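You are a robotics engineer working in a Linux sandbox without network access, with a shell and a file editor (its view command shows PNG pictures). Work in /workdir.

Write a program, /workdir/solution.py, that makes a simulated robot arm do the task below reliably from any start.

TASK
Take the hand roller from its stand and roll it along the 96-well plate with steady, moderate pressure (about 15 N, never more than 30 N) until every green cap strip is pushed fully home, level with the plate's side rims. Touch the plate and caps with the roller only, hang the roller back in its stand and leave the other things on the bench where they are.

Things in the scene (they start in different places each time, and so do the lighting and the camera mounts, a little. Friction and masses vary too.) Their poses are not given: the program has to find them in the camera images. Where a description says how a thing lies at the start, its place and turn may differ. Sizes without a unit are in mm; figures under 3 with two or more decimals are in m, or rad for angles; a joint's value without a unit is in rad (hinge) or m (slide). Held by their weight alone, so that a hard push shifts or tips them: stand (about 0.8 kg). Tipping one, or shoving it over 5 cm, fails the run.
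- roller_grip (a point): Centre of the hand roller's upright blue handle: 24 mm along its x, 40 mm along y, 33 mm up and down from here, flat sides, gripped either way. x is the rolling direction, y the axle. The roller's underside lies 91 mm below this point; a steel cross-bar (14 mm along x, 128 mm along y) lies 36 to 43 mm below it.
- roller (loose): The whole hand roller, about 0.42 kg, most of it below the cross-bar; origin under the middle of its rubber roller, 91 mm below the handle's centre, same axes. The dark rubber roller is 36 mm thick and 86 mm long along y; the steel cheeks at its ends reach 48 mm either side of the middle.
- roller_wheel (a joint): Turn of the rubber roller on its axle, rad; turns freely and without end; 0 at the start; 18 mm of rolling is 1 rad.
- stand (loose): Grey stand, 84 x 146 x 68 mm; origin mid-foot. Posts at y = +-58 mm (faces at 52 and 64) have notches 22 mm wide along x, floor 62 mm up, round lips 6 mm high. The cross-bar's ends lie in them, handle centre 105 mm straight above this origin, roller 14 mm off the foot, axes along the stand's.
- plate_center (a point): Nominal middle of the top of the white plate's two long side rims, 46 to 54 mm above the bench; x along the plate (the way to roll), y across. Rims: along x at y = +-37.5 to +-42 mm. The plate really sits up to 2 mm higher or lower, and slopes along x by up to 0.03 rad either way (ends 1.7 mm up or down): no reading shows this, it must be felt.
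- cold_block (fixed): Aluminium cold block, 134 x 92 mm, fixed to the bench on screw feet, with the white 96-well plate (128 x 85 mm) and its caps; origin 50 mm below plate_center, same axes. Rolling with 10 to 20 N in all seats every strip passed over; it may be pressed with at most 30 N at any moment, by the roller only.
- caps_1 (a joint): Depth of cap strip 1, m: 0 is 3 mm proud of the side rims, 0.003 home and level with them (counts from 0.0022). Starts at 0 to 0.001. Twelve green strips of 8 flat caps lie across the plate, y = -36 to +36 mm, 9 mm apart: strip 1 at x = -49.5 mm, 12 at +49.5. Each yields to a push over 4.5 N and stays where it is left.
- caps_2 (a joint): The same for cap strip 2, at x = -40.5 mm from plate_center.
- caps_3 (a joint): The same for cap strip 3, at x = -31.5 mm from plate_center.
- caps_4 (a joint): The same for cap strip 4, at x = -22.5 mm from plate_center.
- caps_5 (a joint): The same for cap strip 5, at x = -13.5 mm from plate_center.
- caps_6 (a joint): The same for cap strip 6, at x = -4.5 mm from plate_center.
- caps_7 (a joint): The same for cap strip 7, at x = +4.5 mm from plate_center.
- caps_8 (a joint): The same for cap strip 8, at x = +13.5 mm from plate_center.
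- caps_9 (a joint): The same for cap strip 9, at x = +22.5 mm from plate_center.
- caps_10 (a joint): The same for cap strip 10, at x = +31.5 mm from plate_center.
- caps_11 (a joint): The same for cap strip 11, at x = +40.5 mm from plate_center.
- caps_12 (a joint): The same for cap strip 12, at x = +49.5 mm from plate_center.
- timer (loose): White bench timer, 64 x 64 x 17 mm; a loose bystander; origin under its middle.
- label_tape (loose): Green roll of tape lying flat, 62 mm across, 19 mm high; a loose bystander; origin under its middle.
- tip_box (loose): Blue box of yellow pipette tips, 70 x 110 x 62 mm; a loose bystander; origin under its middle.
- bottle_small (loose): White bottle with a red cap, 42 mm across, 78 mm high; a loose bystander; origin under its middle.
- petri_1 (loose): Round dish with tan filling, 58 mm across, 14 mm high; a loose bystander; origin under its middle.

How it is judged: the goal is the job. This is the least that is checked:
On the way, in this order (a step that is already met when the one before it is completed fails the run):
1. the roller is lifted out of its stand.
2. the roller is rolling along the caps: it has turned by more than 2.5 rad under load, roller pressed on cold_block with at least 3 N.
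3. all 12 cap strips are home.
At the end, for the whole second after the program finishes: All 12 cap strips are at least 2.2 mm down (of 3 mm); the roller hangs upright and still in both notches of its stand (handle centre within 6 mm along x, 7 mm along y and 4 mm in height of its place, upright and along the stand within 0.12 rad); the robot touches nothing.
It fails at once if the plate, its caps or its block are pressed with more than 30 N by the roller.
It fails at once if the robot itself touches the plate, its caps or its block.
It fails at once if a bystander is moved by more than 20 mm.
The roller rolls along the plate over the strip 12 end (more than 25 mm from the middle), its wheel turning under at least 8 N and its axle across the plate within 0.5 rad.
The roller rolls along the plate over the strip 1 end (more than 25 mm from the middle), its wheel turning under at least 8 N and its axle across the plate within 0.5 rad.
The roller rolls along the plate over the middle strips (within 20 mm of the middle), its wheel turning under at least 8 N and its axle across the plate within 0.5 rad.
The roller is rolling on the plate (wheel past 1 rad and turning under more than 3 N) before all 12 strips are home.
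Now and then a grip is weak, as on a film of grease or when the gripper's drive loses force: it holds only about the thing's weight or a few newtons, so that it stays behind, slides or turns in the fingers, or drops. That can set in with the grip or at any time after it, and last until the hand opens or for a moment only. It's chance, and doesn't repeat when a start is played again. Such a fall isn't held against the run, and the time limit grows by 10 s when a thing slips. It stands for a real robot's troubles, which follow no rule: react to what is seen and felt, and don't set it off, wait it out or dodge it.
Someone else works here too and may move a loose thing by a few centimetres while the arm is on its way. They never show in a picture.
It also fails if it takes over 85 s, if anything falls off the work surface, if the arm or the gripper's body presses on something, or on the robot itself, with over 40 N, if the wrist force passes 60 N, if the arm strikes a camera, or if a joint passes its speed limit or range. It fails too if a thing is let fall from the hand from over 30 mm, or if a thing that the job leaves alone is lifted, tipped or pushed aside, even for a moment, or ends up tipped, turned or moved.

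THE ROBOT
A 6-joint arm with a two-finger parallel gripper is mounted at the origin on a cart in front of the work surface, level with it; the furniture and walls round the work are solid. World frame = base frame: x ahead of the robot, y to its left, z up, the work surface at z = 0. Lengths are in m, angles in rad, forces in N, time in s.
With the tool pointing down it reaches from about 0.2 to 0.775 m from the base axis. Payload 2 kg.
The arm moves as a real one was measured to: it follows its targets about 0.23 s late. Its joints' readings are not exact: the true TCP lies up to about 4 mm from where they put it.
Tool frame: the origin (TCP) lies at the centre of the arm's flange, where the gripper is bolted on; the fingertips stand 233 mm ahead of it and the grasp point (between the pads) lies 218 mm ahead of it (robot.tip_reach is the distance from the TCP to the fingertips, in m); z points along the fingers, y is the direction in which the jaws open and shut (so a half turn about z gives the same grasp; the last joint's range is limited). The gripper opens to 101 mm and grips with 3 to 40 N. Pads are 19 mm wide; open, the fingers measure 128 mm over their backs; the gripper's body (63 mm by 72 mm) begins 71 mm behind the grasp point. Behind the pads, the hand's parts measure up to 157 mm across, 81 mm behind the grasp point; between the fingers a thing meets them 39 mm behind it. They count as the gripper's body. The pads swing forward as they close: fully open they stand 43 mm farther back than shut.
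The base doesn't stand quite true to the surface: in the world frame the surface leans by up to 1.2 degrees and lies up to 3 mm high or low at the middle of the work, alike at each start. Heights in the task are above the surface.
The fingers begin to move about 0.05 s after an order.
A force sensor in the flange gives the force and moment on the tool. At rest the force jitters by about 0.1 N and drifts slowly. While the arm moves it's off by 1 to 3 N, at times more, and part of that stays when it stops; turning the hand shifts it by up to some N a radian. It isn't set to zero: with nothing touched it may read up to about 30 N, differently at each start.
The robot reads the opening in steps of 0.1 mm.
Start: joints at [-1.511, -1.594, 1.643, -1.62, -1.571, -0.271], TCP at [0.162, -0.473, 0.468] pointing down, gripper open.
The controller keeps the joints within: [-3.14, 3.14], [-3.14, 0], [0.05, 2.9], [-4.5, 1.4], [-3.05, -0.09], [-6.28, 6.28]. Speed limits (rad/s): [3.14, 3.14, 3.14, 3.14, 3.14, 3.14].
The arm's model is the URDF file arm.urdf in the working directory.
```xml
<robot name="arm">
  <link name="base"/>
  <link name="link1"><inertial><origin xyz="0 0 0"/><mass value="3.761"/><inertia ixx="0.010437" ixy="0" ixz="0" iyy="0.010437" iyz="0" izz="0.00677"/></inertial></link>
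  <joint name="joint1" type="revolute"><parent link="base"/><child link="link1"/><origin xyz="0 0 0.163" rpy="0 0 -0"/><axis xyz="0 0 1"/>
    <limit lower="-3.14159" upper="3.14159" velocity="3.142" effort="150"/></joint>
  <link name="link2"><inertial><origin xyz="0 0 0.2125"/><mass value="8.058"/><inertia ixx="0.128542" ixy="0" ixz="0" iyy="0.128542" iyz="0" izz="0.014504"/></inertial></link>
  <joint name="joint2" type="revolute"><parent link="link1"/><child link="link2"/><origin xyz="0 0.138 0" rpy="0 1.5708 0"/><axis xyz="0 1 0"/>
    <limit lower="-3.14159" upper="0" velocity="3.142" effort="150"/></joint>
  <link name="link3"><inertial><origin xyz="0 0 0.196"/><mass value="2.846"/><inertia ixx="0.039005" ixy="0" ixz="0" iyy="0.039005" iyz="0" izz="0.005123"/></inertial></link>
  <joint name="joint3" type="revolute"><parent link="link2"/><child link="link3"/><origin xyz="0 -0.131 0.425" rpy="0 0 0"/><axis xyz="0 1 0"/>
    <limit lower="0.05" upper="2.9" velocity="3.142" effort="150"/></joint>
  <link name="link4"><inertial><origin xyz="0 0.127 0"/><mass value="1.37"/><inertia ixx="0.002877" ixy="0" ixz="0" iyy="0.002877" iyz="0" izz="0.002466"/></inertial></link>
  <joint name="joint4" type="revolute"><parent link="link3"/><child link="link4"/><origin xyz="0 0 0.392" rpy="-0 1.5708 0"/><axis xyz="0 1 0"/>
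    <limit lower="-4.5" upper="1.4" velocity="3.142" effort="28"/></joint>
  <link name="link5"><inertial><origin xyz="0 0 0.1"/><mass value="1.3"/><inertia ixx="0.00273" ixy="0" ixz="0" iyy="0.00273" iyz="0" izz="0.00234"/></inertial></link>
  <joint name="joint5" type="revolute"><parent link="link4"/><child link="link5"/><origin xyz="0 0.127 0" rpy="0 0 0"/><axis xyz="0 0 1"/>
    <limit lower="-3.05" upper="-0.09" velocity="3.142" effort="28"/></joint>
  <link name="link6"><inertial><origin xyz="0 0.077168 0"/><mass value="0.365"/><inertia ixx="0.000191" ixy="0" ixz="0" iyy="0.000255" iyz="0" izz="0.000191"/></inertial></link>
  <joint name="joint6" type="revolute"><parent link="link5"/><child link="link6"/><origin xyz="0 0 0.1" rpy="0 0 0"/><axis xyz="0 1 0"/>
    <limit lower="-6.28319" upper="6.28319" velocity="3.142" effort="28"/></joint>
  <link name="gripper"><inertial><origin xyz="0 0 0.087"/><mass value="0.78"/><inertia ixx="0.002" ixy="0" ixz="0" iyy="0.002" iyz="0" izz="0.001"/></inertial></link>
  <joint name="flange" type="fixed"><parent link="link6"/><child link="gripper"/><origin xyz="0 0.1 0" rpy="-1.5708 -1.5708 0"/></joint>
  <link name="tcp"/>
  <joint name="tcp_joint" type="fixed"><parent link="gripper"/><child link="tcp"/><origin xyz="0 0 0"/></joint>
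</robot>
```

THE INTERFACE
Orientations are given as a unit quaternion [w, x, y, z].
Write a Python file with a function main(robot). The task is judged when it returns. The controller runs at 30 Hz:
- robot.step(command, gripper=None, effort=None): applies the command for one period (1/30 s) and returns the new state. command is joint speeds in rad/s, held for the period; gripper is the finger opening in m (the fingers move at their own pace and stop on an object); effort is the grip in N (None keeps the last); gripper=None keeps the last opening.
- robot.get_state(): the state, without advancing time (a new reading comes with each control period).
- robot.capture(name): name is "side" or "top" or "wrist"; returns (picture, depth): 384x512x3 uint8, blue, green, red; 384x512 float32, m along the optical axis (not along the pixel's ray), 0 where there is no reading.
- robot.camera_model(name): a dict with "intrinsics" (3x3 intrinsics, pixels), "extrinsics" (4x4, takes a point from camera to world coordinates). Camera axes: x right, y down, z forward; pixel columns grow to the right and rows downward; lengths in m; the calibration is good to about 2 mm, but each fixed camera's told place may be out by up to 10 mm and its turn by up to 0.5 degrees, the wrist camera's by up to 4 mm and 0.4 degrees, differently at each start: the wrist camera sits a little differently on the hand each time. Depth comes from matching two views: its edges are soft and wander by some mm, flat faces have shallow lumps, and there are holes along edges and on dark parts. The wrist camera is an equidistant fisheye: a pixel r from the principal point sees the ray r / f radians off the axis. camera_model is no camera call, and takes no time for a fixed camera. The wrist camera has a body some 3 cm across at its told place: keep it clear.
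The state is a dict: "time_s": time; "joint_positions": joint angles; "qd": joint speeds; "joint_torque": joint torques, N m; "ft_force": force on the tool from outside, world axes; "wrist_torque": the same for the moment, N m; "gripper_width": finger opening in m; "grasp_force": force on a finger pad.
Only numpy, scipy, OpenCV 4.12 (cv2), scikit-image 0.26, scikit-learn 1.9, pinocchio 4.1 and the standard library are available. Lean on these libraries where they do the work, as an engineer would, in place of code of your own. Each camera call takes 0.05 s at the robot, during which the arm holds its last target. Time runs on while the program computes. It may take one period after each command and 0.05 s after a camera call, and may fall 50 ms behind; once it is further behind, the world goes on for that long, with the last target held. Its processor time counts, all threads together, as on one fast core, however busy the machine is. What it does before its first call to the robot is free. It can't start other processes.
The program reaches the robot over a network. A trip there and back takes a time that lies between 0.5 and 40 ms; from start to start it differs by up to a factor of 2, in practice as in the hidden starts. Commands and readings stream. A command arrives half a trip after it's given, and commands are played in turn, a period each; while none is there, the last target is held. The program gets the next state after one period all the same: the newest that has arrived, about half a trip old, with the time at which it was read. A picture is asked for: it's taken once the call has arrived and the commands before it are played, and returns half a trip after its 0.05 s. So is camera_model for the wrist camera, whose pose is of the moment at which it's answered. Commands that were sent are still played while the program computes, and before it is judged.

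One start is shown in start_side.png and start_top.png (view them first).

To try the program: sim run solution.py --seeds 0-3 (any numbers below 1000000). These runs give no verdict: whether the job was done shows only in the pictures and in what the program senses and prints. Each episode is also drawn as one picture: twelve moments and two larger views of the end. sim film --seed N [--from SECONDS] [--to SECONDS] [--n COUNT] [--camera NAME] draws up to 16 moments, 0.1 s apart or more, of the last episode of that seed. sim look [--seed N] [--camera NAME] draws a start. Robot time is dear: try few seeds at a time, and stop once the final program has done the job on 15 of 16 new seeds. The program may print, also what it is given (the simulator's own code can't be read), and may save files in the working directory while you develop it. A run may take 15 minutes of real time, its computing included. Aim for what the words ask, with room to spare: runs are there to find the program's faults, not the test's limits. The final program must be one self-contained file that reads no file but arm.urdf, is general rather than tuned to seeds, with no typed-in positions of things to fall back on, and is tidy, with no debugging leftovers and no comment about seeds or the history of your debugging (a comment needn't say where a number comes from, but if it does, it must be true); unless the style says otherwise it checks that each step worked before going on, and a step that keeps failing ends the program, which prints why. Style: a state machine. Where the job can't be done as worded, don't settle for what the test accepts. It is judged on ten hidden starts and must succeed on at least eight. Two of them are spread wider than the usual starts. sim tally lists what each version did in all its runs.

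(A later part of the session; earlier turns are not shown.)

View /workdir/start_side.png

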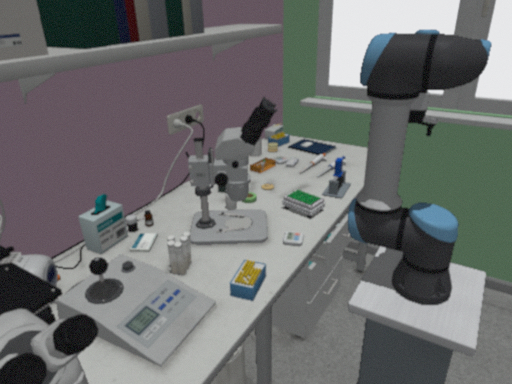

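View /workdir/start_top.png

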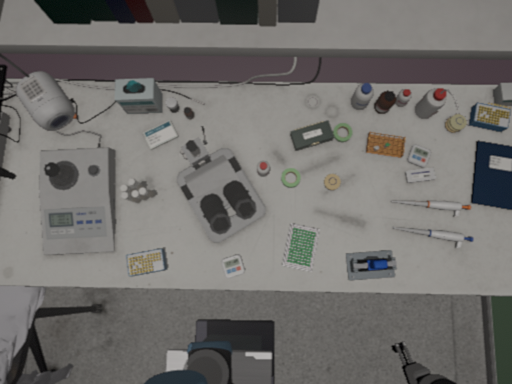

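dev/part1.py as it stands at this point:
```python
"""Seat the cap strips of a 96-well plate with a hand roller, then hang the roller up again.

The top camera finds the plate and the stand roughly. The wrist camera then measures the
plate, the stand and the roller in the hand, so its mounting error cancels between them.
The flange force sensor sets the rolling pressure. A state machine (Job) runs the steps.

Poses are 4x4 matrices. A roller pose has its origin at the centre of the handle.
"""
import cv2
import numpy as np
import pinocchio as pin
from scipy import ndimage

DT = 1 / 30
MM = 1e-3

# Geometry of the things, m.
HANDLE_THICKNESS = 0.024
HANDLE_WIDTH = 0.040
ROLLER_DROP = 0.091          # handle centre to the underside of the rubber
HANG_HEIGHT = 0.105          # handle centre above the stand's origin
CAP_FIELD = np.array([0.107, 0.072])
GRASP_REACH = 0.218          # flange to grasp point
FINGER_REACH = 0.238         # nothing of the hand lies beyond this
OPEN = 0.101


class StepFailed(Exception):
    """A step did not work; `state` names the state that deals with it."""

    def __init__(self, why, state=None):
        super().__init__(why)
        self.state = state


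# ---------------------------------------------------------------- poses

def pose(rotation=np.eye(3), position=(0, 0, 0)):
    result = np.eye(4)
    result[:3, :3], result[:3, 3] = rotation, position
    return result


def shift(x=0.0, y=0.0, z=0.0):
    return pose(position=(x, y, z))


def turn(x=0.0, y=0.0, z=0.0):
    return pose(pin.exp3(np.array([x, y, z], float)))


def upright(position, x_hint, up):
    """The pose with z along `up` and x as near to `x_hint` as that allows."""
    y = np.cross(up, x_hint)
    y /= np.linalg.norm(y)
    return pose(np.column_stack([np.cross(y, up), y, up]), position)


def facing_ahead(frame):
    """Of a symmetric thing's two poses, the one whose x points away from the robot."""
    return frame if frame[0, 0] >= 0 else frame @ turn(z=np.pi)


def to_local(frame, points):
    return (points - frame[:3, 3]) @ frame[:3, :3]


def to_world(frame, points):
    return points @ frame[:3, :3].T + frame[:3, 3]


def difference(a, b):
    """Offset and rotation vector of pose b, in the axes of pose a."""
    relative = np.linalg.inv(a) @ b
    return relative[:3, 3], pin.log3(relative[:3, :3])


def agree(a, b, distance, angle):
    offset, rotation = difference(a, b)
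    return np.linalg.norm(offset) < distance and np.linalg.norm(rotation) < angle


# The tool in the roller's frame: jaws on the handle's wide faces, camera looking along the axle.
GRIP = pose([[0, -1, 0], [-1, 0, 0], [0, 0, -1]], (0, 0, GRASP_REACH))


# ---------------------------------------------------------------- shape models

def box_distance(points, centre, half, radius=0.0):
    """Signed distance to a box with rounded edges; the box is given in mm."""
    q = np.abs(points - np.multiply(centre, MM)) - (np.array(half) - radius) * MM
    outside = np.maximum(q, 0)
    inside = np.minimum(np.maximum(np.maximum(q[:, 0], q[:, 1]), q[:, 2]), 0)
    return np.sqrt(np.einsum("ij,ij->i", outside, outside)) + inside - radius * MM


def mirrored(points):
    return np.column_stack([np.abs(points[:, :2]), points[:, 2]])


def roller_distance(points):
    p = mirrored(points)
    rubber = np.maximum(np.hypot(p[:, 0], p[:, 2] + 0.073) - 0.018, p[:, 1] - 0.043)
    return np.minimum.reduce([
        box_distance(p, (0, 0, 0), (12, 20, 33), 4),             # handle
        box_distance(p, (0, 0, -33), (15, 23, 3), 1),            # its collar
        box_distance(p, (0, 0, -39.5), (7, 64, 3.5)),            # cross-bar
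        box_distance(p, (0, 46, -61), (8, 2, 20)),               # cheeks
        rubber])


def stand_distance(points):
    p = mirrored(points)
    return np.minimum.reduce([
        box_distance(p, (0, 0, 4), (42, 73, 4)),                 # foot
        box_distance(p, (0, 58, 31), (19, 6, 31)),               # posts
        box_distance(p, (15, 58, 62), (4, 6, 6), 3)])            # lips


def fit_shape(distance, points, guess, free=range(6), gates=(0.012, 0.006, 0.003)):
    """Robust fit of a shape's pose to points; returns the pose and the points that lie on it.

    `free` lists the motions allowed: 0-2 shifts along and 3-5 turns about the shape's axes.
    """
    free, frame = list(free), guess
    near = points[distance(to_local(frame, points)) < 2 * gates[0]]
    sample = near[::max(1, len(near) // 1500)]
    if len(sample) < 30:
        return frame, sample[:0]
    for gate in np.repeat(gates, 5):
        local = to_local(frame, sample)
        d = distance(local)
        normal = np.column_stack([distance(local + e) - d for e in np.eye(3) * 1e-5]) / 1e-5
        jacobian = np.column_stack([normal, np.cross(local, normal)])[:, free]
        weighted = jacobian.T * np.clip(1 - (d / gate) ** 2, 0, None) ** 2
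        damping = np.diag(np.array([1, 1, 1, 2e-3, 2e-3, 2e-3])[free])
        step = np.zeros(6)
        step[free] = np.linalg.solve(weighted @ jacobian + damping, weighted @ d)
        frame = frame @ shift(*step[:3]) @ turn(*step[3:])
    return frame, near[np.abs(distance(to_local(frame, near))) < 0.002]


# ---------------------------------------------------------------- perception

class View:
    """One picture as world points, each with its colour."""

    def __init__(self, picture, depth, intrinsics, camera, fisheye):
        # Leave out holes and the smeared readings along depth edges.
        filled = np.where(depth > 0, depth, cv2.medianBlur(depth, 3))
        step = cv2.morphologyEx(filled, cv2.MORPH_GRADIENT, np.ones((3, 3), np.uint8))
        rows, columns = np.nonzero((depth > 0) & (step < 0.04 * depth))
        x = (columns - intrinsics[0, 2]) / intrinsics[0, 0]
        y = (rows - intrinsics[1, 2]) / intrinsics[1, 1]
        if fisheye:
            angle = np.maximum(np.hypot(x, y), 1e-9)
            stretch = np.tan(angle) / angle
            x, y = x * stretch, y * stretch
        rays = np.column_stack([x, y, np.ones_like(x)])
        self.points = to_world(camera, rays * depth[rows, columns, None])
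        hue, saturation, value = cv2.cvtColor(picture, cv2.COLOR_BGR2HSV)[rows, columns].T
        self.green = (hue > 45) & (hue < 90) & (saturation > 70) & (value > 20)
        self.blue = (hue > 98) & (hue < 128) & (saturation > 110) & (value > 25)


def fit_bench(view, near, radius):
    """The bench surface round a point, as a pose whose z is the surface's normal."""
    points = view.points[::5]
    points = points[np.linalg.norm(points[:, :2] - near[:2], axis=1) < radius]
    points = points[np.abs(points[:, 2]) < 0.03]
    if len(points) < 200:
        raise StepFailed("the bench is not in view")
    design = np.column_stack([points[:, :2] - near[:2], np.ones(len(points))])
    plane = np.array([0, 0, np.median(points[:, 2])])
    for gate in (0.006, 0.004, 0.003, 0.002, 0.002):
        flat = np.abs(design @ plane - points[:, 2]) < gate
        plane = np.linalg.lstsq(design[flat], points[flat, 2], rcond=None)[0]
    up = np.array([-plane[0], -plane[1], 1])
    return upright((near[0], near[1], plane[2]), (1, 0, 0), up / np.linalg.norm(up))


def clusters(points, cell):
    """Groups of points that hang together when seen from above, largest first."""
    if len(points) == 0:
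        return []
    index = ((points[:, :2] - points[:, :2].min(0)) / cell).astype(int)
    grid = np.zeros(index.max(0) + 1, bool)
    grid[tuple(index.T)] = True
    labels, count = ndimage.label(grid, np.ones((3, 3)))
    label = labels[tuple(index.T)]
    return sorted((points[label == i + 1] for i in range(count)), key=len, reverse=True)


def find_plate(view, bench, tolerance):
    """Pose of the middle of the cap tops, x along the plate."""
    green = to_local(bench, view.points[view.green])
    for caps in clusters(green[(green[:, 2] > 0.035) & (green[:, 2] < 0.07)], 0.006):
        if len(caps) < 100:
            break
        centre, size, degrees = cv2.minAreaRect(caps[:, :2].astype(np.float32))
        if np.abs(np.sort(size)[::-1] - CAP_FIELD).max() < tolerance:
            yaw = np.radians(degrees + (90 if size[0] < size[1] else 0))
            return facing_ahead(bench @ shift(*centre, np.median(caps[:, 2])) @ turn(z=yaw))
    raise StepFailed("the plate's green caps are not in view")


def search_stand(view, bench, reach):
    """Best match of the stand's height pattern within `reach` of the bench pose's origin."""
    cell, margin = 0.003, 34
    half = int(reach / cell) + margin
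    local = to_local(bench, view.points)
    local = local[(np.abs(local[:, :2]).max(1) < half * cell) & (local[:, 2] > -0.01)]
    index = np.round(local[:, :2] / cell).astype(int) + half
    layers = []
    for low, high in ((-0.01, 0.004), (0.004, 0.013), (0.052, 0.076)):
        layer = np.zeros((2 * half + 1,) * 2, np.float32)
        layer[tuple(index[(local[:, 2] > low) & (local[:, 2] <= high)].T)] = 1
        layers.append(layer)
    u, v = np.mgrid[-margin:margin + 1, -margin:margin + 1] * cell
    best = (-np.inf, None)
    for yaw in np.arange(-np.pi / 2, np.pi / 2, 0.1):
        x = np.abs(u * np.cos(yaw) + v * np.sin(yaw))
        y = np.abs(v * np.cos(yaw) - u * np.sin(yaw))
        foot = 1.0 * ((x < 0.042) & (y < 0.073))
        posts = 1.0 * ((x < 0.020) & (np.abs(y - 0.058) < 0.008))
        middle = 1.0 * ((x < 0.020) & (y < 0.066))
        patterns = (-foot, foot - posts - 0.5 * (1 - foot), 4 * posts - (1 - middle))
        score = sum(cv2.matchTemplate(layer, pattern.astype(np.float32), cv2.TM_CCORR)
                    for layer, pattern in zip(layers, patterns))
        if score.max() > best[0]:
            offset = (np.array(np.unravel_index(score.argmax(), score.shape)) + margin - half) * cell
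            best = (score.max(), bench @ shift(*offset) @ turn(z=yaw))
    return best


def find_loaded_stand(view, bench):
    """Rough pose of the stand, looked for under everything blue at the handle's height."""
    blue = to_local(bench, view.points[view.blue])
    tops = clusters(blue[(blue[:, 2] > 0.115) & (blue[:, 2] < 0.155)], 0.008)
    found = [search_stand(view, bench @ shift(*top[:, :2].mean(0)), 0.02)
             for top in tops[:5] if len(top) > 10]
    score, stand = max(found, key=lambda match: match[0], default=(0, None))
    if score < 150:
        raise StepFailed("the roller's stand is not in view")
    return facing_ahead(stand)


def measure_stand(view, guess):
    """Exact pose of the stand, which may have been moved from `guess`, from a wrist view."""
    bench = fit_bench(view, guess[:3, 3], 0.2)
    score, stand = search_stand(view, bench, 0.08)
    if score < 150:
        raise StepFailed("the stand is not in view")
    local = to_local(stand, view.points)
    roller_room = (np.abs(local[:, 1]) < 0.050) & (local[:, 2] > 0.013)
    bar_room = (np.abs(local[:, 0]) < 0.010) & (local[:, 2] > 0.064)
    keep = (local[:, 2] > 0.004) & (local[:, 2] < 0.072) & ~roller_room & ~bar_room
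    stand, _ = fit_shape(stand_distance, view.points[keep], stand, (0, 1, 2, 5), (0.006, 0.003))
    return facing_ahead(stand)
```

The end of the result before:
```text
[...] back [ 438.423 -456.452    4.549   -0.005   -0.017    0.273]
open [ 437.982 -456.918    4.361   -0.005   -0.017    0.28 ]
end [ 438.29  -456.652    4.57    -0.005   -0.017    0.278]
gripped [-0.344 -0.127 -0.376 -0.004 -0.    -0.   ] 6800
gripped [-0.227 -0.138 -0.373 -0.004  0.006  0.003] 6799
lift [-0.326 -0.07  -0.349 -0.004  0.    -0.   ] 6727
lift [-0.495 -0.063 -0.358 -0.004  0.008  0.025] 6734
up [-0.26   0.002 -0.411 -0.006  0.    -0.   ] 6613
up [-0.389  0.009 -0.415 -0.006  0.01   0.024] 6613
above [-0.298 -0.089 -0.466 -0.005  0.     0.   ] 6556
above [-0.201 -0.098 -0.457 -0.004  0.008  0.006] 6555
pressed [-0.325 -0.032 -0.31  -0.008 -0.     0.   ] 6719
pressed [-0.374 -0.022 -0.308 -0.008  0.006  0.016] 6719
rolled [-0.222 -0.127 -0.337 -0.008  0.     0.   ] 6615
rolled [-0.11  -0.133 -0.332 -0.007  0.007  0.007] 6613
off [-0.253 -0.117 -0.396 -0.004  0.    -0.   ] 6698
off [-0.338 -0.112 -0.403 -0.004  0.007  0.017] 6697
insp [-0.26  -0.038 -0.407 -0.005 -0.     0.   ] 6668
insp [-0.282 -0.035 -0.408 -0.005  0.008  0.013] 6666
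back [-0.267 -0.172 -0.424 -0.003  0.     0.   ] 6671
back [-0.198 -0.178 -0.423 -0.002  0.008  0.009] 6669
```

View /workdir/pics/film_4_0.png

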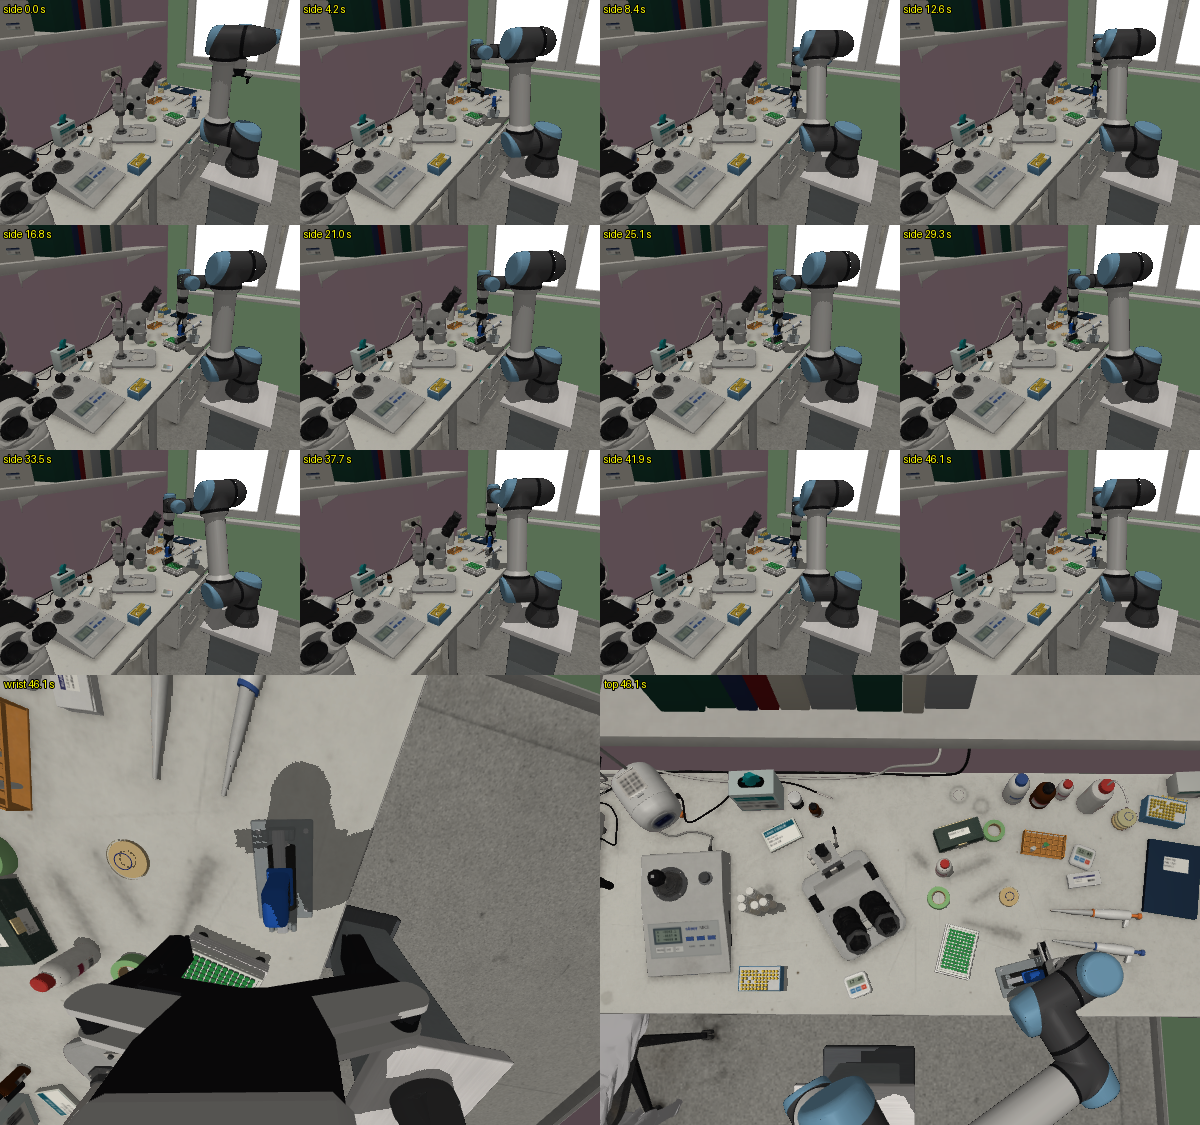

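```bash
cd /workdir; python - <<'E'
s=open('dev/part1.py').read()
s=s[:s.index('def search_stand')]
s=s.replace('''import cv2
import numpy as np''','''from collections import Counter, deque
from enum import Enum, auto

import cv2
import numpy as np''')
s=s.replace('''CAP_FIELD = np.array([0.107, 0.072])
GRASP_REACH = 0.218          # flange to grasp point
FINGER_REACH = 0.238         # nothing of the hand lies beyond this
OPEN = 0.101

''','''CAP_FIELD = np.array([0.107, 0.072])
STRIP_X = (np.arange(12) - 5.5) * 0.009
RIM_Y = 0.040

# The hand.
GRASP_REACH = 0.218          # flange to grasp point
FINGER_REACH = 0.238         # nothing of the hand lies beyond this
OPEN = 0.101
FIRM_GRIP = 40.0             # N
PIVOT_GRIP = 8.0             # N, carries the roller but lets it swing upright

# The work.
ROLLER_WEIGHT = 4.1          # N
ROLL_FORCE = 15.0            # N
ROLL_BAND = 4.0              # N, the roller advances only this close to ROLL_FORCE
ABORT_FORCE = 24.0           # N
FORCE_GAIN = 0.22 * MM       # m/s per N, for a contact of about 9 N/mm and the arm's lag
ROLL_SPEED = 0.014           # m/s
ROLL_END = 0.055             # the roll runs between -ROLL_END and +ROLL_END along the plate
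PROUD_LIMIT = 0.5 * MM       # a strip seen higher than this above the rims is not home
CARRY_HEIGHT = 0.186         # handle centre above the bench; clears every loose thing
MAX_PASSES = 3
MAX_FAILURES = 4             # of any one state
TIME_LIMIT = 85.0
SLIP_ALLOWANCE = 10.0


class State(Enum):
    SURVEY = auto()
    MEASURE_PLATE = auto()
    APPROACH = auto()
    GRASP = auto()
    TO_PLATE = auto()
    PRESS = auto()
    ROLL = auto()
    REGRIP = auto()
    INSPECT = auto()
    TO_STAND = auto()
    HANG = auto()
    RELEASE = auto()
    FIND_ROLLER = auto()
    PICK_UP = auto()
    DONE = auto()

''')
s=s.replace('''"""A step did not work; `state` names the state that deals with it."""

    def __init__(self, why, state=None):
        super().__init__(why)
        self.state = state
''','''"""A step did not work. `remedy` is the state that deals with it; None means try again."""

    def __init__(self, why, remedy=None):
        super().__init__(why)
        self.remedy = remedy


class Slipped(StepFailed):
    """The roller moved in the fingers or left them."""
''')
s=s.replace('''def fit_shape(''','''def best_guess(distance, points, guesses, gate=0.006):
    """The guessed pose that puts the most points near the shape's surface."""
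    sample = points[::max(1, len(points) // 300)]
    d = distance(np.vstack([to_local(guess, sample) for guess in guesses]))
    score = np.clip(1 - (d / gate) ** 2, 0, None).reshape(len(guesses), -1).sum(1)
    return guesses[score.argmax()]


def fit_shape(''')
s+='''def search_stand(view, bench, reach, yaws):
    """Best match of the stand's height pattern within `reach` of the bench pose's origin."""
    cell, margin = 0.003, 34
    half = int(reach / cell) + margin
    local = to_local(bench, view.points)
    local = local[(np.abs(local[:, :2]).max(1) < half * cell) & (local[:, 2] > -0.01)]
    index = np.round(local[:, :2] / cell).astype(int) + half
    layers = []
    for low, high in ((-0.01, 0.004), (0.004, 0.013), (0.052, 0.076)):   # bench, foot, posts
        layer = np.zeros((2 * half + 1,) * 2, np.float32)
        layer[tuple(index[(local[:, 2] > low) & (local[:, 2] <= high)].T)] = 1
        layers.append(layer)
    u, v = np.mgrid[-margin:margin + 1, -margin:margin + 1] * cell
    best = (-np.inf, None)
    for yaw in yaws:
        x = np.abs(u * np.cos(yaw) + v * np.sin(yaw))
        y = np.abs(v * np.cos(yaw) - u * np.sin(yaw))
        foot = 1.0 * ((x < 0.042) & (y < 0.073))
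        posts = 1.0 * ((x < 0.020) & (np.abs(y - 0.058) < 0.008))
        middle = 1.0 * ((x < 0.020) & (y < 0.066))
        patterns = (-foot, foot - posts - 0.5 * (1 - foot), 4 * posts - (1 - middle))
        score = sum(cv2.matchTemplate(layer, pattern.astype(np.float32), cv2.TM_CCORR)
                    for layer, pattern in zip(layers, patterns))
        if score.max() > best[0]:
            peak = np.array(np.unravel_index(score.argmax(), score.shape))
            best = (score.max(), bench @ shift(*(peak + margin - half) * cell) @ turn(z=yaw))
    return best


def find_loaded_stand(view, bench):
    """Rough pose of the stand, looked for under everything blue at the handle's height."""
    blue = to_local(bench, view.points[view.blue])
    tops = clusters(blue[(blue[:, 2] > 0.115) & (blue[:, 2] < 0.155)], 0.008)
    yaws = np.arange(-np.pi / 2, np.pi / 2, 0.1)
    found = [search_stand(view, bench @ shift(*top[:, :2].mean(0)), 0.02, yaws)
             for top in tops[:5] if len(top) > 10]
    score, stand = max(found, key=lambda match: match[0], default=(0, None))
    if score < 150:
        raise StepFailed("the roller's stand is not in view")
    return stand


def measure_stand(view, guess):
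    """Exact pose of the stand, which may have been moved from `guess`, from a wrist view."""
    bench = fit_bench(view, guess[:3, 3], 0.2)
    yaw = np.arctan2(guess[1, 0], guess[0, 0])
    score, stand = search_stand(view, bench, 0.08, yaw + np.arange(-6, 7) * 0.1)
    if score < 100:
        raise StepFailed("the stand is not in view")
    local = to_local(stand, view.points)
    roller_room = (np.abs(local[:, 1]) < 0.050) & (local[:, 2] > 0.013)
    bar_room = (np.abs(local[:, 0]) < 0.010) & (local[:, 2] > 0.064)
    keep = (local[:, 2] > 0.004) & (local[:, 2] < 0.072) & ~roller_room & ~bar_room
    return fit_shape(stand_distance, view.points[keep], stand, (0, 1, 2, 5), (0.006, 0.003))[0]


def fits_handle(view, roller):
    """Whether the blue seen round a roller pose really lies on that roller's handle."""
    blue = to_local(roller, view.points[view.blue])
    blue = blue[np.linalg.norm(blue, axis=1) < 0.06]
    return len(blue) > 150 and np.mean(np.abs(roller_distance(blue)) < 0.002) > 0.8


def measure_hanging(view, stand):
    """Pose of the roller in the stand, or None if it is not there."""
    local = to_local(stand, view.points)
    near = (np.abs(local[:, :2]).max(1) < 0.08) & (local[:, 2] > 0.013) & (local[:, 2] < 0.16)
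    points = view.points[near][stand_distance(local[near]) > 0.003]
    roller, _ = fit_shape(roller_distance, points, stand @ shift(z=HANG_HEIGHT))
    return roller if fits_handle(view, roller) else None


def measure_held(view, tool, grip):
    """Pose of the roller in the fingers, or None; `grip` is how it was held last.

    The flat pads leave it free only to slide and to turn about the jaws' axis.
    """
    local = to_local(tool @ shift(z=GRASP_REACH), view.points)
    not_hand = view.blue | (local[:, 2] > FINGER_REACH - GRASP_REACH)
    points = view.points[not_hand & (np.linalg.norm(local, axis=1) < 0.12)]
    if len(points) < 300:
        return None
    held = shift(z=-GRASP_REACH) @ np.linalg.inv(grip)
    guesses = [tool @ shift(z=GRASP_REACH) @ turn(y=angle) @ held @ shift(z=slide)
               for angle in np.arange(-10, 11) * 0.15 for slide in np.arange(-7, 2) * 0.006]
    jaw_axis = np.abs(grip[:3, 1]).argmax()
    roller, _ = fit_shape(roller_distance, points, best_guess(roller_distance, points, guesses),
                          (0, 1, 2, 3 + jaw_axis))
    return roller if fits_handle(view, roller) else None


def find_fallen(view, bench):
    """Pose of the roller lying near the bench pose's origin, or None."""
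    local = to_local(bench, view.points)
    raised = ((np.linalg.norm(local[:, :2], axis=1) < 0.3)
              & (local[:, 2] > 0.005) & (local[:, 2] < 0.16))
    best = (0, None)
    for blue in clusters(local[raised & view.blue], 0.006)[:3]:
        if len(blue) < 150:
            break
        centre = np.median(blue, axis=0) - (0, 0, HANDLE_THICKNESS / 2)
        points = view.points[raised & (np.linalg.norm(local - centre, axis=1) < 0.11)]
        guesses = [bench @ shift(*centre) @ turn(z=yaw) @ turn(y=pitch)
                   for yaw in np.arange(0, 2 * np.pi, 0.2) for pitch in np.arange(1, 12) * 0.2]
        guess = best_guess(roller_distance, points, guesses, 0.01)
        roller, on_it = fit_shape(roller_distance, points, guess, gates=(0.02, 0.012, 0.006, 0.003))
        if fits_handle(view, roller) and len(on_it) > best[0]:
            best = (len(on_it), roller)
    return best[1]


def strip_heights(view, plate):
    """Height of each cap strip above the rims beside it; NaN for a strip that is hidden."""
    local = to_local(plate, view.points)
    level = (np.abs(local[:, 2]) < 0.008) & (np.abs(local[:, 0]) < 0.055)
    rims = local[level & ~view.green & (np.abs(np.abs(local[:, 1]) - RIM_Y) < 0.001)]
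    caps = local[level & view.green & (np.abs(local[:, 1]) < 0.033)]
    heights = np.full(len(STRIP_X), np.nan)
    if len(rims) > 50:
        rim_line = np.polyfit(rims[:, 0], rims[:, 2], 1)
        for i, x in enumerate(STRIP_X):
            strip = caps[np.abs(caps[:, 0] - x) < 0.003]
            if len(strip) > 40:
                heights[i] = np.median(strip[:, 2]) - np.polyval(rim_line, x)
    return heights


# ---------------------------------------------------------------- the arm

class Arm:
    """Cartesian motion, the gripper and the sensors on top of the joint-speed interface."""

    MAX_JOINT_SPEED = 2.0

    def __init__(self, robot):
        self.model = pin.buildModelFromUrdf("arm.urdf")
        self.data = self.model.createData()
        self.frame = self.model.getFrameId("tcp")
        self.robot = robot
        self.state = robot.get_state()
        self.q = np.array(self.state["joint_positions"])      # the commanded joint angles
        self.forces = deque([self.state["ft_force"]], maxlen=8)
        self.zero = self.state["ft_force"]
        self.held_width = None                                # finger opening while holding
        wrist = robot.camera_model("wrist")
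        self.wrist_intrinsics = wrist["intrinsics"]
        self.wrist_mount = np.linalg.inv(self.tool) @ wrist["extrinsics"]

    def forward(self, q):
        pin.framesForwardKinematics(self.model, self.data, q)
        return self.data.oMf[self.frame].homogeneous

    def inverse(self, goal):
        q = self.q.copy()
        for _ in range(10):
            now = self.forward(q)
            error = np.r_[goal[:3, 3] - now[:3, 3], pin.log3(goal[:3, :3] @ now[:3, :3].T)]
            if np.linalg.norm(error) < 1e-6:
                if np.all((q > self.model.lowerPositionLimit) & (q < self.model.upperPositionLimit)):
                    return q
                break
            jacobian = pin.computeFrameJacobian(self.model, self.data, q, self.frame,
                                                pin.LOCAL_WORLD_ALIGNED)
            q += np.linalg.lstsq(jacobian, error, rcond=1e-3)[0]
        raise StepFailed("the pose is out of reach")

    @property
    def tool(self):
        return self.forward(self.state["joint_positions"])

    @property
    def target(self):
        return self.forward(self.q)

    @property
    def width(self):
        return self.state["gripper_width"]

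    @property
    def force(self):
        return np.mean(list(self.forces)[-2:], axis=0) - self.zero

    def tare(self):
        self.zero = np.mean(self.forces, axis=0)

    def step(self, goal=None, **gripper):
        speed = np.zeros(6) if goal is None else (self.inverse(goal) - self.q) / DT
        speed /= max(1, np.abs(speed).max() / self.MAX_JOINT_SPEED)
        self.state = self.robot.step(speed, **gripper)
        self.q += speed * DT
        self.forces.append(self.state["ft_force"])
        if self.held_width is not None and self.width < self.held_width - 0.008:
            self.held_width = None
            raise Slipped("the roller left the fingers", State.FIND_ROLLER)

    def wait(self, seconds=0.4):
        for _ in range(round(seconds / DT)):
            self.step()

    def halt(self):
        """Take back the part of the command that the lagging arm has not yet followed."""
        here = self.tool
        for _ in range(6):
            self.step(here)

    def move(self, goal, speed=0.2, force_limit=20.0):
        """Smooth straight move with a mean `speed`; stops if something is in the way."""
        start = self.target
        offset, rotation = difference(start, goal)
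        seconds = max(np.linalg.norm(offset) / speed, np.linalg.norm(rotation) / 0.8, 0.4)
        for u in np.linspace(0, 1, round(seconds / DT) + 1)[1:]:
            s = u * u * (3 - 2 * u)
            self.step(start @ shift(*(s * offset)) @ turn(*(s * rotation)))
            if np.linalg.norm(self.force) > force_limit:
                self.halt()
                self.move(shift(z=0.01) @ self.target, 0.03, np.inf)
                raise StepFailed("something is in the way")

    def rise(self, height, speed=0.12):
        """Go straight up until the flange is at least at `height`."""
        gap = height - self.target[2, 3]
        if gap > 0.001:
            self.move(shift(z=gap) @ self.target, speed, 35.0)

    def set_fingers(self, opening, effort=FIRM_GRIP):
        """Move the fingers and wait until they have stopped."""
        self.held_width = None
        self.step(gripper=opening, effort=effort)
        widths = deque(maxlen=5)
        for count in range(90):
            self.step()
            widths.append(self.width)
            if count > 6 and np.ptp(widths) < 0.25 * MM:
                break

    def close_on(self, thickness, effort=FIRM_GRIP):
        """Close the fingers; tells whether something of that thickness is between them."""
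        self.set_fingers(0.0, effort)
        if abs(self.width - thickness) < 0.004:
            self.held_width = self.width
        return self.held_width is not None

    def look(self):
        picture, depth = self.robot.capture("wrist")
        self.state = self.robot.get_state()
        return View(picture, depth, self.wrist_intrinsics, self.tool @ self.wrist_mount, True)

    def look_from_top(self):
        camera = self.robot.camera_model("top")
        return View(*self.robot.capture("top"), camera["intrinsics"], camera["extrinsics"], False)


# ---------------------------------------------------------------- the job

class Job:
    """The state machine. Each state's method returns the next state or raises StepFailed."""

    def __init__(self, arm):
        self.arm = arm
        self.plate = None            # middle of the cap tops as first seen
        self.stand = None
        self.fallen = None           # the roller's pose after a drop
        self.grip = GRIP             # the tool's pose in the held roller's frame
        self.roll_x = -ROLL_END      # the roller's place along the plate
        self.roll_z = 0.0            # commanded height of its underside above self.plate
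        self.passes = 0
        self.caps_home = False

    def run(self):
        state, failures, deadline = State.SURVEY, Counter(), TIME_LIMIT
        while state is not State.DONE:
            now = self.arm.state["time_s"]
            if now > deadline:
                print(f"Giving up: out of time before {state.name}.")
                return
            print(f"{now:5.1f} s  {state.name}")
            try:
                state = getattr(self, state.name.lower())()
            except StepFailed as failure:
                failures[state] += 1
                if failures[state] >= MAX_FAILURES:
                    print(f"Giving up: {state.name} keeps failing: {failure}.")
                    return
                print(f"         {state.name} failed: {failure}")
                if isinstance(failure, Slipped):
                    deadline = TIME_LIMIT + SLIP_ALLOWANCE
                state = failure.remedy or state
        if self.caps_home:
            print("Done: all strips are home and the roller hangs in its stand.")
        else:
            print(f"Giving up: strips still look proud after {self.passes} passes; roller hung up.")

    # -- helpers

    @property
    def rolling_finished(self):
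        return self.caps_home or self.passes >= MAX_PASSES

    def on_plate(self, x, z):
        """Tool pose that puts the roller's underside at x along and z above the plate."""
        return self.plate @ shift(x, 0, z + ROLLER_DROP) @ self.grip

    def over_stand(self, height):
        """Tool pose that holds the roller `height` above its place in the stand."""
        return self.stand @ shift(z=HANG_HEIGHT + height) @ self.grip

    def rise_to_carry(self):
        self.arm.rise(self.over_stand(CARRY_HEIGHT - HANG_HEIGHT)[2, 3])

    def check_grip(self, view):
        """Measure the roller in the fingers anew; tells whether the grip has held."""
        tool = self.arm.tool
        roller = measure_held(view, tool, self.grip)
        if roller is None:
            self.arm.held_width = None
            raise Slipped("the roller is not seen in the fingers", State.FIND_ROLLER)
        before, self.grip = self.grip, np.linalg.inv(roller) @ tool
        return agree(np.linalg.inv(before), np.linalg.inv(self.grip), 0.8 * MM, 0.05)

    def fingers_weak(self):
        return (self.arm.state["grasp_force"] < 0.4 * FIRM_GRIP
                or self.arm.width > self.arm.held_width + 0.0015)

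    def regulate(self, wanted):
        """One period of force control on the plate; returns the pressing force."""
        pressing = self.arm.force @ self.plate[:3, 2]
        if pressing > ABORT_FORCE:
            self.arm.halt()
            self.arm.move(self.on_plate(self.roll_x, 0.005), 0.03, np.inf)
            raise StepFailed("the pressure rose too high", State.PRESS)
        self.roll_z += FORCE_GAIN * (pressing - wanted) * DT
        self.arm.step(self.on_plate(self.roll_x, self.roll_z))
        return pressing

    def require_grip_on_plate(self):
        """Look at the roller while it rests on the plate; the hand stays where it is."""
        hand = self.arm.target
        held = self.check_grip(self.arm.look())
        self.roll_z = (np.linalg.inv(self.plate) @ hand @ np.linalg.inv(self.grip))[2, 3] - ROLLER_DROP
        if not held or self.fingers_weak():
            raise Slipped("the grip gave way on the plate", State.REGRIP)

    # -- states

    def survey(self):
        view = self.arm.look_from_top()
        bench = fit_bench(view, np.array([0.5, 0.0, 0.0]), 0.6)
        self.plate = find_plate(view, bench, 0.018)
        self.stand = find_loaded_stand(view, bench)
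        return State.MEASURE_PLATE

    def measure_plate(self):
        self.arm.move(self.plate @ shift(z=0.12) @ GRIP, 0.25)
        self.arm.wait()
        view = self.arm.look()
        self.plate = find_plate(view, fit_bench(view, self.plate[:3, 3], 0.2), 0.006)
        return State.APPROACH

    def approach(self):
        """Bring the open hand down round the handle, following the stand if it is moved."""
        self.grip = GRIP
        if self.arm.width < OPEN - 0.005:
            self.arm.set_fingers(OPEN)
        self.arm.rise(self.over_stand(0.05)[2, 3])
        handle, height = self.stand @ shift(z=HANG_HEIGHT), 0.06
        for _ in range(6):
            self.arm.move(handle @ shift(z=height) @ GRIP, 0.2 if height else 0.06)
            self.arm.wait()
            self.arm.tare()
            view = self.arm.look()
            self.stand = measure_stand(view, self.stand)
            roller = measure_hanging(view, self.stand)
            if roller is None:
                raise StepFailed("the roller is not in its stand", State.FIND_ROLLER)
            expected, handle = handle, pose(self.stand[:3, :3], roller[:3, 3])
            if height == 0 and agree(expected, handle, 0.002, 0.03):
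                return State.GRASP
            if agree(expected, handle, 0.02, 0.2):
                height = 0
            else:
                height = 0.06
                self.arm.rise(self.over_stand(height)[2, 3])
        raise StepFailed("the handle does not stay in one place")

    def grasp(self):
        """Close on the handle and see that the roller comes along for the first centimetre."""
        seat = self.arm.target
        if not self.arm.close_on(HANDLE_THICKNESS):
            raise StepFailed("the fingers missed the handle", State.APPROACH)
        self.check_grip(self.arm.look())
        self.arm.move(shift(z=0.01) @ seat, 0.02)
        self.arm.wait(0.3)
        if not self.check_grip(self.arm.look()) or self.fingers_weak():
            self.arm.move(self.over_stand(0), 0.02)
            self.arm.wait(0.3)
            raise Slipped("the roller slid in the fingers", State.APPROACH)
        return State.TO_STAND if self.rolling_finished else State.TO_PLATE

    def to_plate(self):
        self.rise_to_carry()
        self.arm.move(self.on_plate(self.roll_x, 0.045))
        return State.PRESS

    def press(self):
        """Set the roller down on the plate and build up the rolling pressure."""
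        for height in (0.02, 0.004):
            self.arm.move(self.on_plate(self.roll_x, height), 0.05, ABORT_FORCE)
            if height > 0.01:
                self.arm.wait(0.3)
                self.check_grip(self.arm.look())
        self.arm.wait()
        self.arm.tare()
        self.roll_z = 0.004
        for _ in range(round(7 / DT)):
            if self.regulate(ROLL_FORCE) > ROLL_FORCE - 1.5:
                self.require_grip_on_plate()
                return State.ROLL
            if self.roll_z < -0.009:
                break
        self.require_grip_on_plate()
        raise StepFailed("the pressure did not build up")

    def roll(self):
        """Roll to the far end under force control, pausing whenever the pressure is off."""
        speed, paused, forces = 0.0, 0, []
        while self.roll_x < ROLL_END:
            forces.append(self.regulate(ROLL_FORCE))
            in_band = abs(forces[-1] - ROLL_FORCE) < ROLL_BAND
            speed = min(speed + ROLL_SPEED / 8, ROLL_SPEED) if in_band else 0.0
            self.roll_x += speed * DT
            paused = 0 if in_band else paused + 1
            if paused == round(0.6 / DT) or self.fingers_weak():
                self.require_grip_on_plate()
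            if paused * DT > 3:
                raise StepFailed("the pressure cannot be held", State.PRESS)
        for _ in range(round(0.4 / DT)):
            forces.append(self.regulate(ROLL_FORCE))
        print(f"         pressed with {min(forces):.1f} to {max(forces):.1f} N,"
              f" mean {np.mean(forces):.1f} N")
        self.require_grip_on_plate()
        return State.INSPECT

    def regrip(self):
        """Rest the roller on the plate, ease the fingers off the handle and take it afresh."""
        for _ in range(round(3 / DT)):
            if abs(self.regulate(ROLLER_WEIGHT + 1) - ROLLER_WEIGHT - 1) < 1:
                break
        roller = self.arm.tool @ np.linalg.inv(self.grip)
        wheel = to_world(roller, np.array([0, 0, -ROLLER_DROP]))
        self.arm.set_fingers(HANDLE_THICKNESS + 0.005)
        self.grip = GRIP
        self.arm.move(pose(self.plate[:3, :3], wheel) @ shift(z=ROLLER_DROP) @ GRIP, 0.02)
        self.arm.wait(0.3)
        if not self.arm.close_on(HANDLE_THICKNESS):
            raise StepFailed("the fingers missed the handle", State.FIND_ROLLER)
        self.check_grip(self.arm.look())
        self.roll_x = max(self.roll_x - 0.012, -ROLL_END)
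        return State.PRESS

    def inspect(self):
        """Lift off and compare every strip's height with the rims."""
        self.arm.move(self.on_plate(self.roll_x, 0.02), 0.05, 35.0)
        self.arm.move(self.on_plate(ROLL_END + 0.012, 0.045), 0.06)
        self.arm.wait()
        view = self.arm.look()
        heights = strip_heights(view, self.plate)
        print("         strips above the rims, mm:", np.round(heights / MM, 1))
        self.passes += 1
        self.caps_home = bool(np.all(heights < PROUD_LIMIT))
        self.roll_x = -ROLL_END
        self.check_grip(view)
        return State.TO_STAND if self.rolling_finished else State.TO_PLATE

    def to_stand(self):
        """Line the roller up above the stand, wherever that is now."""
        self.rise_to_carry()
        for _ in range(4):
            goal = self.over_stand(CARRY_HEIGHT - HANG_HEIGHT)
            self.arm.move(goal)
            self.arm.wait()
            view = self.arm.look()
            self.check_grip(view)
            self.stand = measure_stand(view, self.stand)
            if agree(goal, self.over_stand(CARRY_HEIGHT - HANG_HEIGHT), 0.003, 0.04):
                return State.HANG
        raise StepFailed("the roller does not line up with the stand")

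    def hang(self):
        """Lower the cross-bar into the notches until the stand carries the roller."""
        self.arm.tare()
        try:
            self.arm.move(self.over_stand(0.012), 0.035, 8.0)
            self.arm.wait(0.3)
            view = self.arm.look()
            self.check_grip(view)
            self.stand = measure_stand(view, self.stand)
            self.arm.tare()
            self.arm.move(self.over_stand(0.002), 0.012, 8.0)
        except StepFailed as failure:
            failure.remedy = failure.remedy or State.TO_STAND
            raise
        for height in np.arange(0.002, -0.005, -0.003 * DT):
            self.arm.step(self.over_stand(height))
            if self.arm.force[2] > 0.75 * ROLLER_WEIGHT:
                break
        self.arm.halt()
        self.check_grip(self.arm.look())
        offset, _ = difference(self.stand @ shift(z=HANG_HEIGHT),
                               self.arm.tool @ np.linalg.inv(self.grip))
        if abs(offset[2]) > 0.002:
            raise StepFailed("the cross-bar is not down in the notches", State.TO_STAND)
        return State.RELEASE

    def release(self):
        """Let go, draw back and see that the roller hangs properly."""
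        self.arm.set_fingers(OPEN)
        self.arm.rise(self.over_stand(0.06)[2, 3])
        if not self.rolling_finished:
            return State.APPROACH
        self.arm.wait()
        view = self.arm.look()
        self.stand = measure_stand(view, self.stand)
        roller = measure_hanging(view, self.stand)
        if roller is None:
            raise StepFailed("the roller is not in its stand", State.FIND_ROLLER)
        offset, rotation = difference(self.stand @ shift(z=HANG_HEIGHT), roller)
        print("         roller off its place by, mm:", np.round(offset / MM, 1))
        if np.any(np.abs(offset) > (0.005, 0.005, 0.003)) or np.linalg.norm(rotation) > 0.08:
            raise StepFailed("the roller hangs askew", State.APPROACH)
        return State.DONE

    def find_roller(self):
        raise StepFailed("todo")


def main(robot):
    Job(Arm(robot)).run()
'''
open('solution.py','w').write(s)
E
cat > dev/harness.py <<'E'

import pickle
_main=main
class Rec:
    def __init__(s,r): s.r=r;s.log=[];s.pics=[];s.tip_reach=r.tip_reach;s.tag='';s.job=None
    def get_state(s): return s.r.get_state()
    def camera_model(s,n): return s.r.camera_model(n)
    def step(s,c,**k):
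        k=hook(s,k);st=s.r.step(c,**k);s.log.append((s.tag,np.array(c),k,st));return st
    def capture(s,n):
        i,d=s.r.capture(n);s.pics.append((s.tag,n,i,d,s.r.get_state()));return i,d
def hook(s,k): return k
#HOOK
def main(robot):
    r=Rec(robot);arm=Arm(r);job=r.job=Job(arm);top=robot.camera_model('top')
    key='%04d'%(abs(top['intrinsics'][0,0])*1e4%1e4);print('key',key)
    for st in State:
        n=st.name.lower()
        if hasattr(job,n):
            def w(f=getattr(job,n),n=n):
                r.tag=n;r.t0=arm.state['time_s'];return f()
            setattr(job,n,w)
    cg=job.check_grip
    def cg2(v):
        b=np.linalg.inv(job.grip);ok=cg(v);o,a=difference(b,np.linalg.inv(job.grip))
        if not ok:print('           [grip moved',np.round(o*1e3,1),np.round(a,3),round(arm.state['grasp_force'],1),']')
        return ok
    job.check_grip=cg2
    try: job.run()
    finally: pickle.dump(dict(log=r.log,pics=r.pics,mount=arm.wrist_mount,K=arm.wrist_intrinsics,top=top,plate=job.plate,stand=job.stand),open('data/r%s.pkl'%key,'wb'))
E
cat solution.py dev/harness.py > dev/run.py; sim run dev/run.py --seeds 1-4
```

```text
seed 1: ran (61.83 s, 0.86 s of it while the program computed)
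  peaks (forces smoothed over 0.04 s; joint_speed as a share of its limit): {'wrist_N': 12.72, 'joint_speed': 0.27}
  printed:
    key 6973
      0.0 s  SURVEY
      0.0 s  MEASURE_PLATE
      2.2 s  APPROACH
      5.0 s  GRASP
               [grip moved [ 1.6  0.1 -0.4] [-0.007 -0.    -0.   ] 36.9 ]
      6.8 s  TO_PLATE
      8.5 s  PRESS
     13.2 s  ROLL
             pressed with 13.4 to 16.3 N, mean 14.7 N
     21.7 s  INSPECT
             strips above the rims, mm: [ 1.1  1.   0.7  0.6  0.4  0.3  0.4 -0.1 -0.1 -0.1 -0.4 -0.4]
     23.1 s  TO_PLATE
     23.7 s  PRESS
     28.0 s  ROLL
             pressed with 14.2 to 15.4 N, mean 14.7 N
     36.5 s  INSPECT
             strips above the rims, mm: [ 1.3  1.2  0.9  0.8  0.7  0.3  0.3  0.3  0.   0.  -0.1 -0.1]
     37.9 s  TO_PLATE
     38.5 s  PRESS
     43.0 s  ROLL
             pressed with 13.8 to 15.7 N, mean 14.8 N
     51.5 s  INSPECT
             strips above the rims, mm: [ 1.4  1.3  1.   1.   0.8  0.6  0.4  0.2  0.  -0.2 -0.4 -0.4]
     52.9 s  TO_STAND
     54.1 s  HANG
     58.5 s  RELEASE
             roller off its place by, mm: [ 1.1  0.6 -0.4]
    Giving up: strips still look proud after 3 passes; roller hung up.
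seed 2: ran (31.56 s, 0.86 s of it while the program computed)
  peaks (forces smoothed over 0.04 s; joint_speed as a share of its limit): {'wrist_N': 12.97, 'joint_speed': 0.4}
  printed:
    key 6973
      0.0 s  SURVEY
      0.0 s  MEASURE_PLATE
      2.2 s  APPROACH
      5.1 s  GRASP
      6.9 s  TO_PLATE
      8.6 s  PRESS
     12.9 s  ROLL
             pressed with 12.8 to 17.0 N, mean 14.2 N
     21.4 s  INSPECT
             strips above the rims, mm: [ 0.5  0.3  0.4  0.3  0.2  0.   0.1  0.  -0.1 -0.1 -0.4 -0.1]
     22.8 s  TO_STAND
     23.8 s  HANG
     28.3 s  RELEASE
             roller off its place by, mm: [ 0.1  0.2 -0. ]
    Done: all strips are home and the roller hangs in its stand.
seed 3: ran (32.38 s, 0.85 s of it while the program computed)
  peaks (forces smoothed over 0.04 s; joint_speed as a share of its limit): {'wrist_N': 13.67, 'joint_speed': 0.33}
  printed:
    key 6973
      0.0 s  SURVEY
      0.0 s  MEASURE_PLATE
      2.1 s  APPROACH
      5.1 s  GRASP
      7.0 s  TO_PLATE
      8.6 s  PRESS
     13.3 s  ROLL
             pressed with 13.3 to 17.5 N, mean 14.6 N
     21.8 s  INSPECT
             strips above the rims, mm: [0.3 0.3 0.3 0.4 0.2 0.2 0.2 0.4 0.2 0.3 0.4 0.2]
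     23.2 s  TO_STAND
     24.5 s  HANG
     29.0 s  RELEASE
             roller off its place by, mm: [ 1.   0.8 -0.2]
    Done: all strips are home and the roller hangs in its stand.
seed 4: ran (33.17 s, 0.62 s of it while the program computed)
  peaks (forces smoothed over 0.04 s; joint_speed as a share of its limit): {'wrist_N': 13.45, 'joint_speed': 0.38}
  printed:
    key 6973
      0.0 s  SURVEY
      0.0 s  MEASURE_PLATE
      2.3 s  APPROACH
      5.3 s  GRASP
      7.1 s  TO_PLATE
      8.9 s  PRESS
     13.7 s  ROLL
             pressed with 13.2 to 16.9 N, mean 14.9 N
     22.1 s  INSPECT
             strips above the rims, mm: [-0.   0.2  0.   0.2  0.  -0.   0.  -0.1  0.1 -0.1 -0.  -0.5]
     23.5 s  TO_STAND
     25.3 s  HANG
     29.9 s  RELEASE
             roller off its place by, mm: [ 0.5  1.  -0.2]
    Done: all strips are home and the roller hangs in its stand.
seed 1 drawn, picture: /workdir/pics/film_8_1.png
seed 2 drawn, picture: /workdir/pics/film_8_2.png
seed 3 drawn, picture: /workdir/pics/film_8_3.png
seed 4 drawn, picture: /workdir/pics/film_8_4.png
4 run
```

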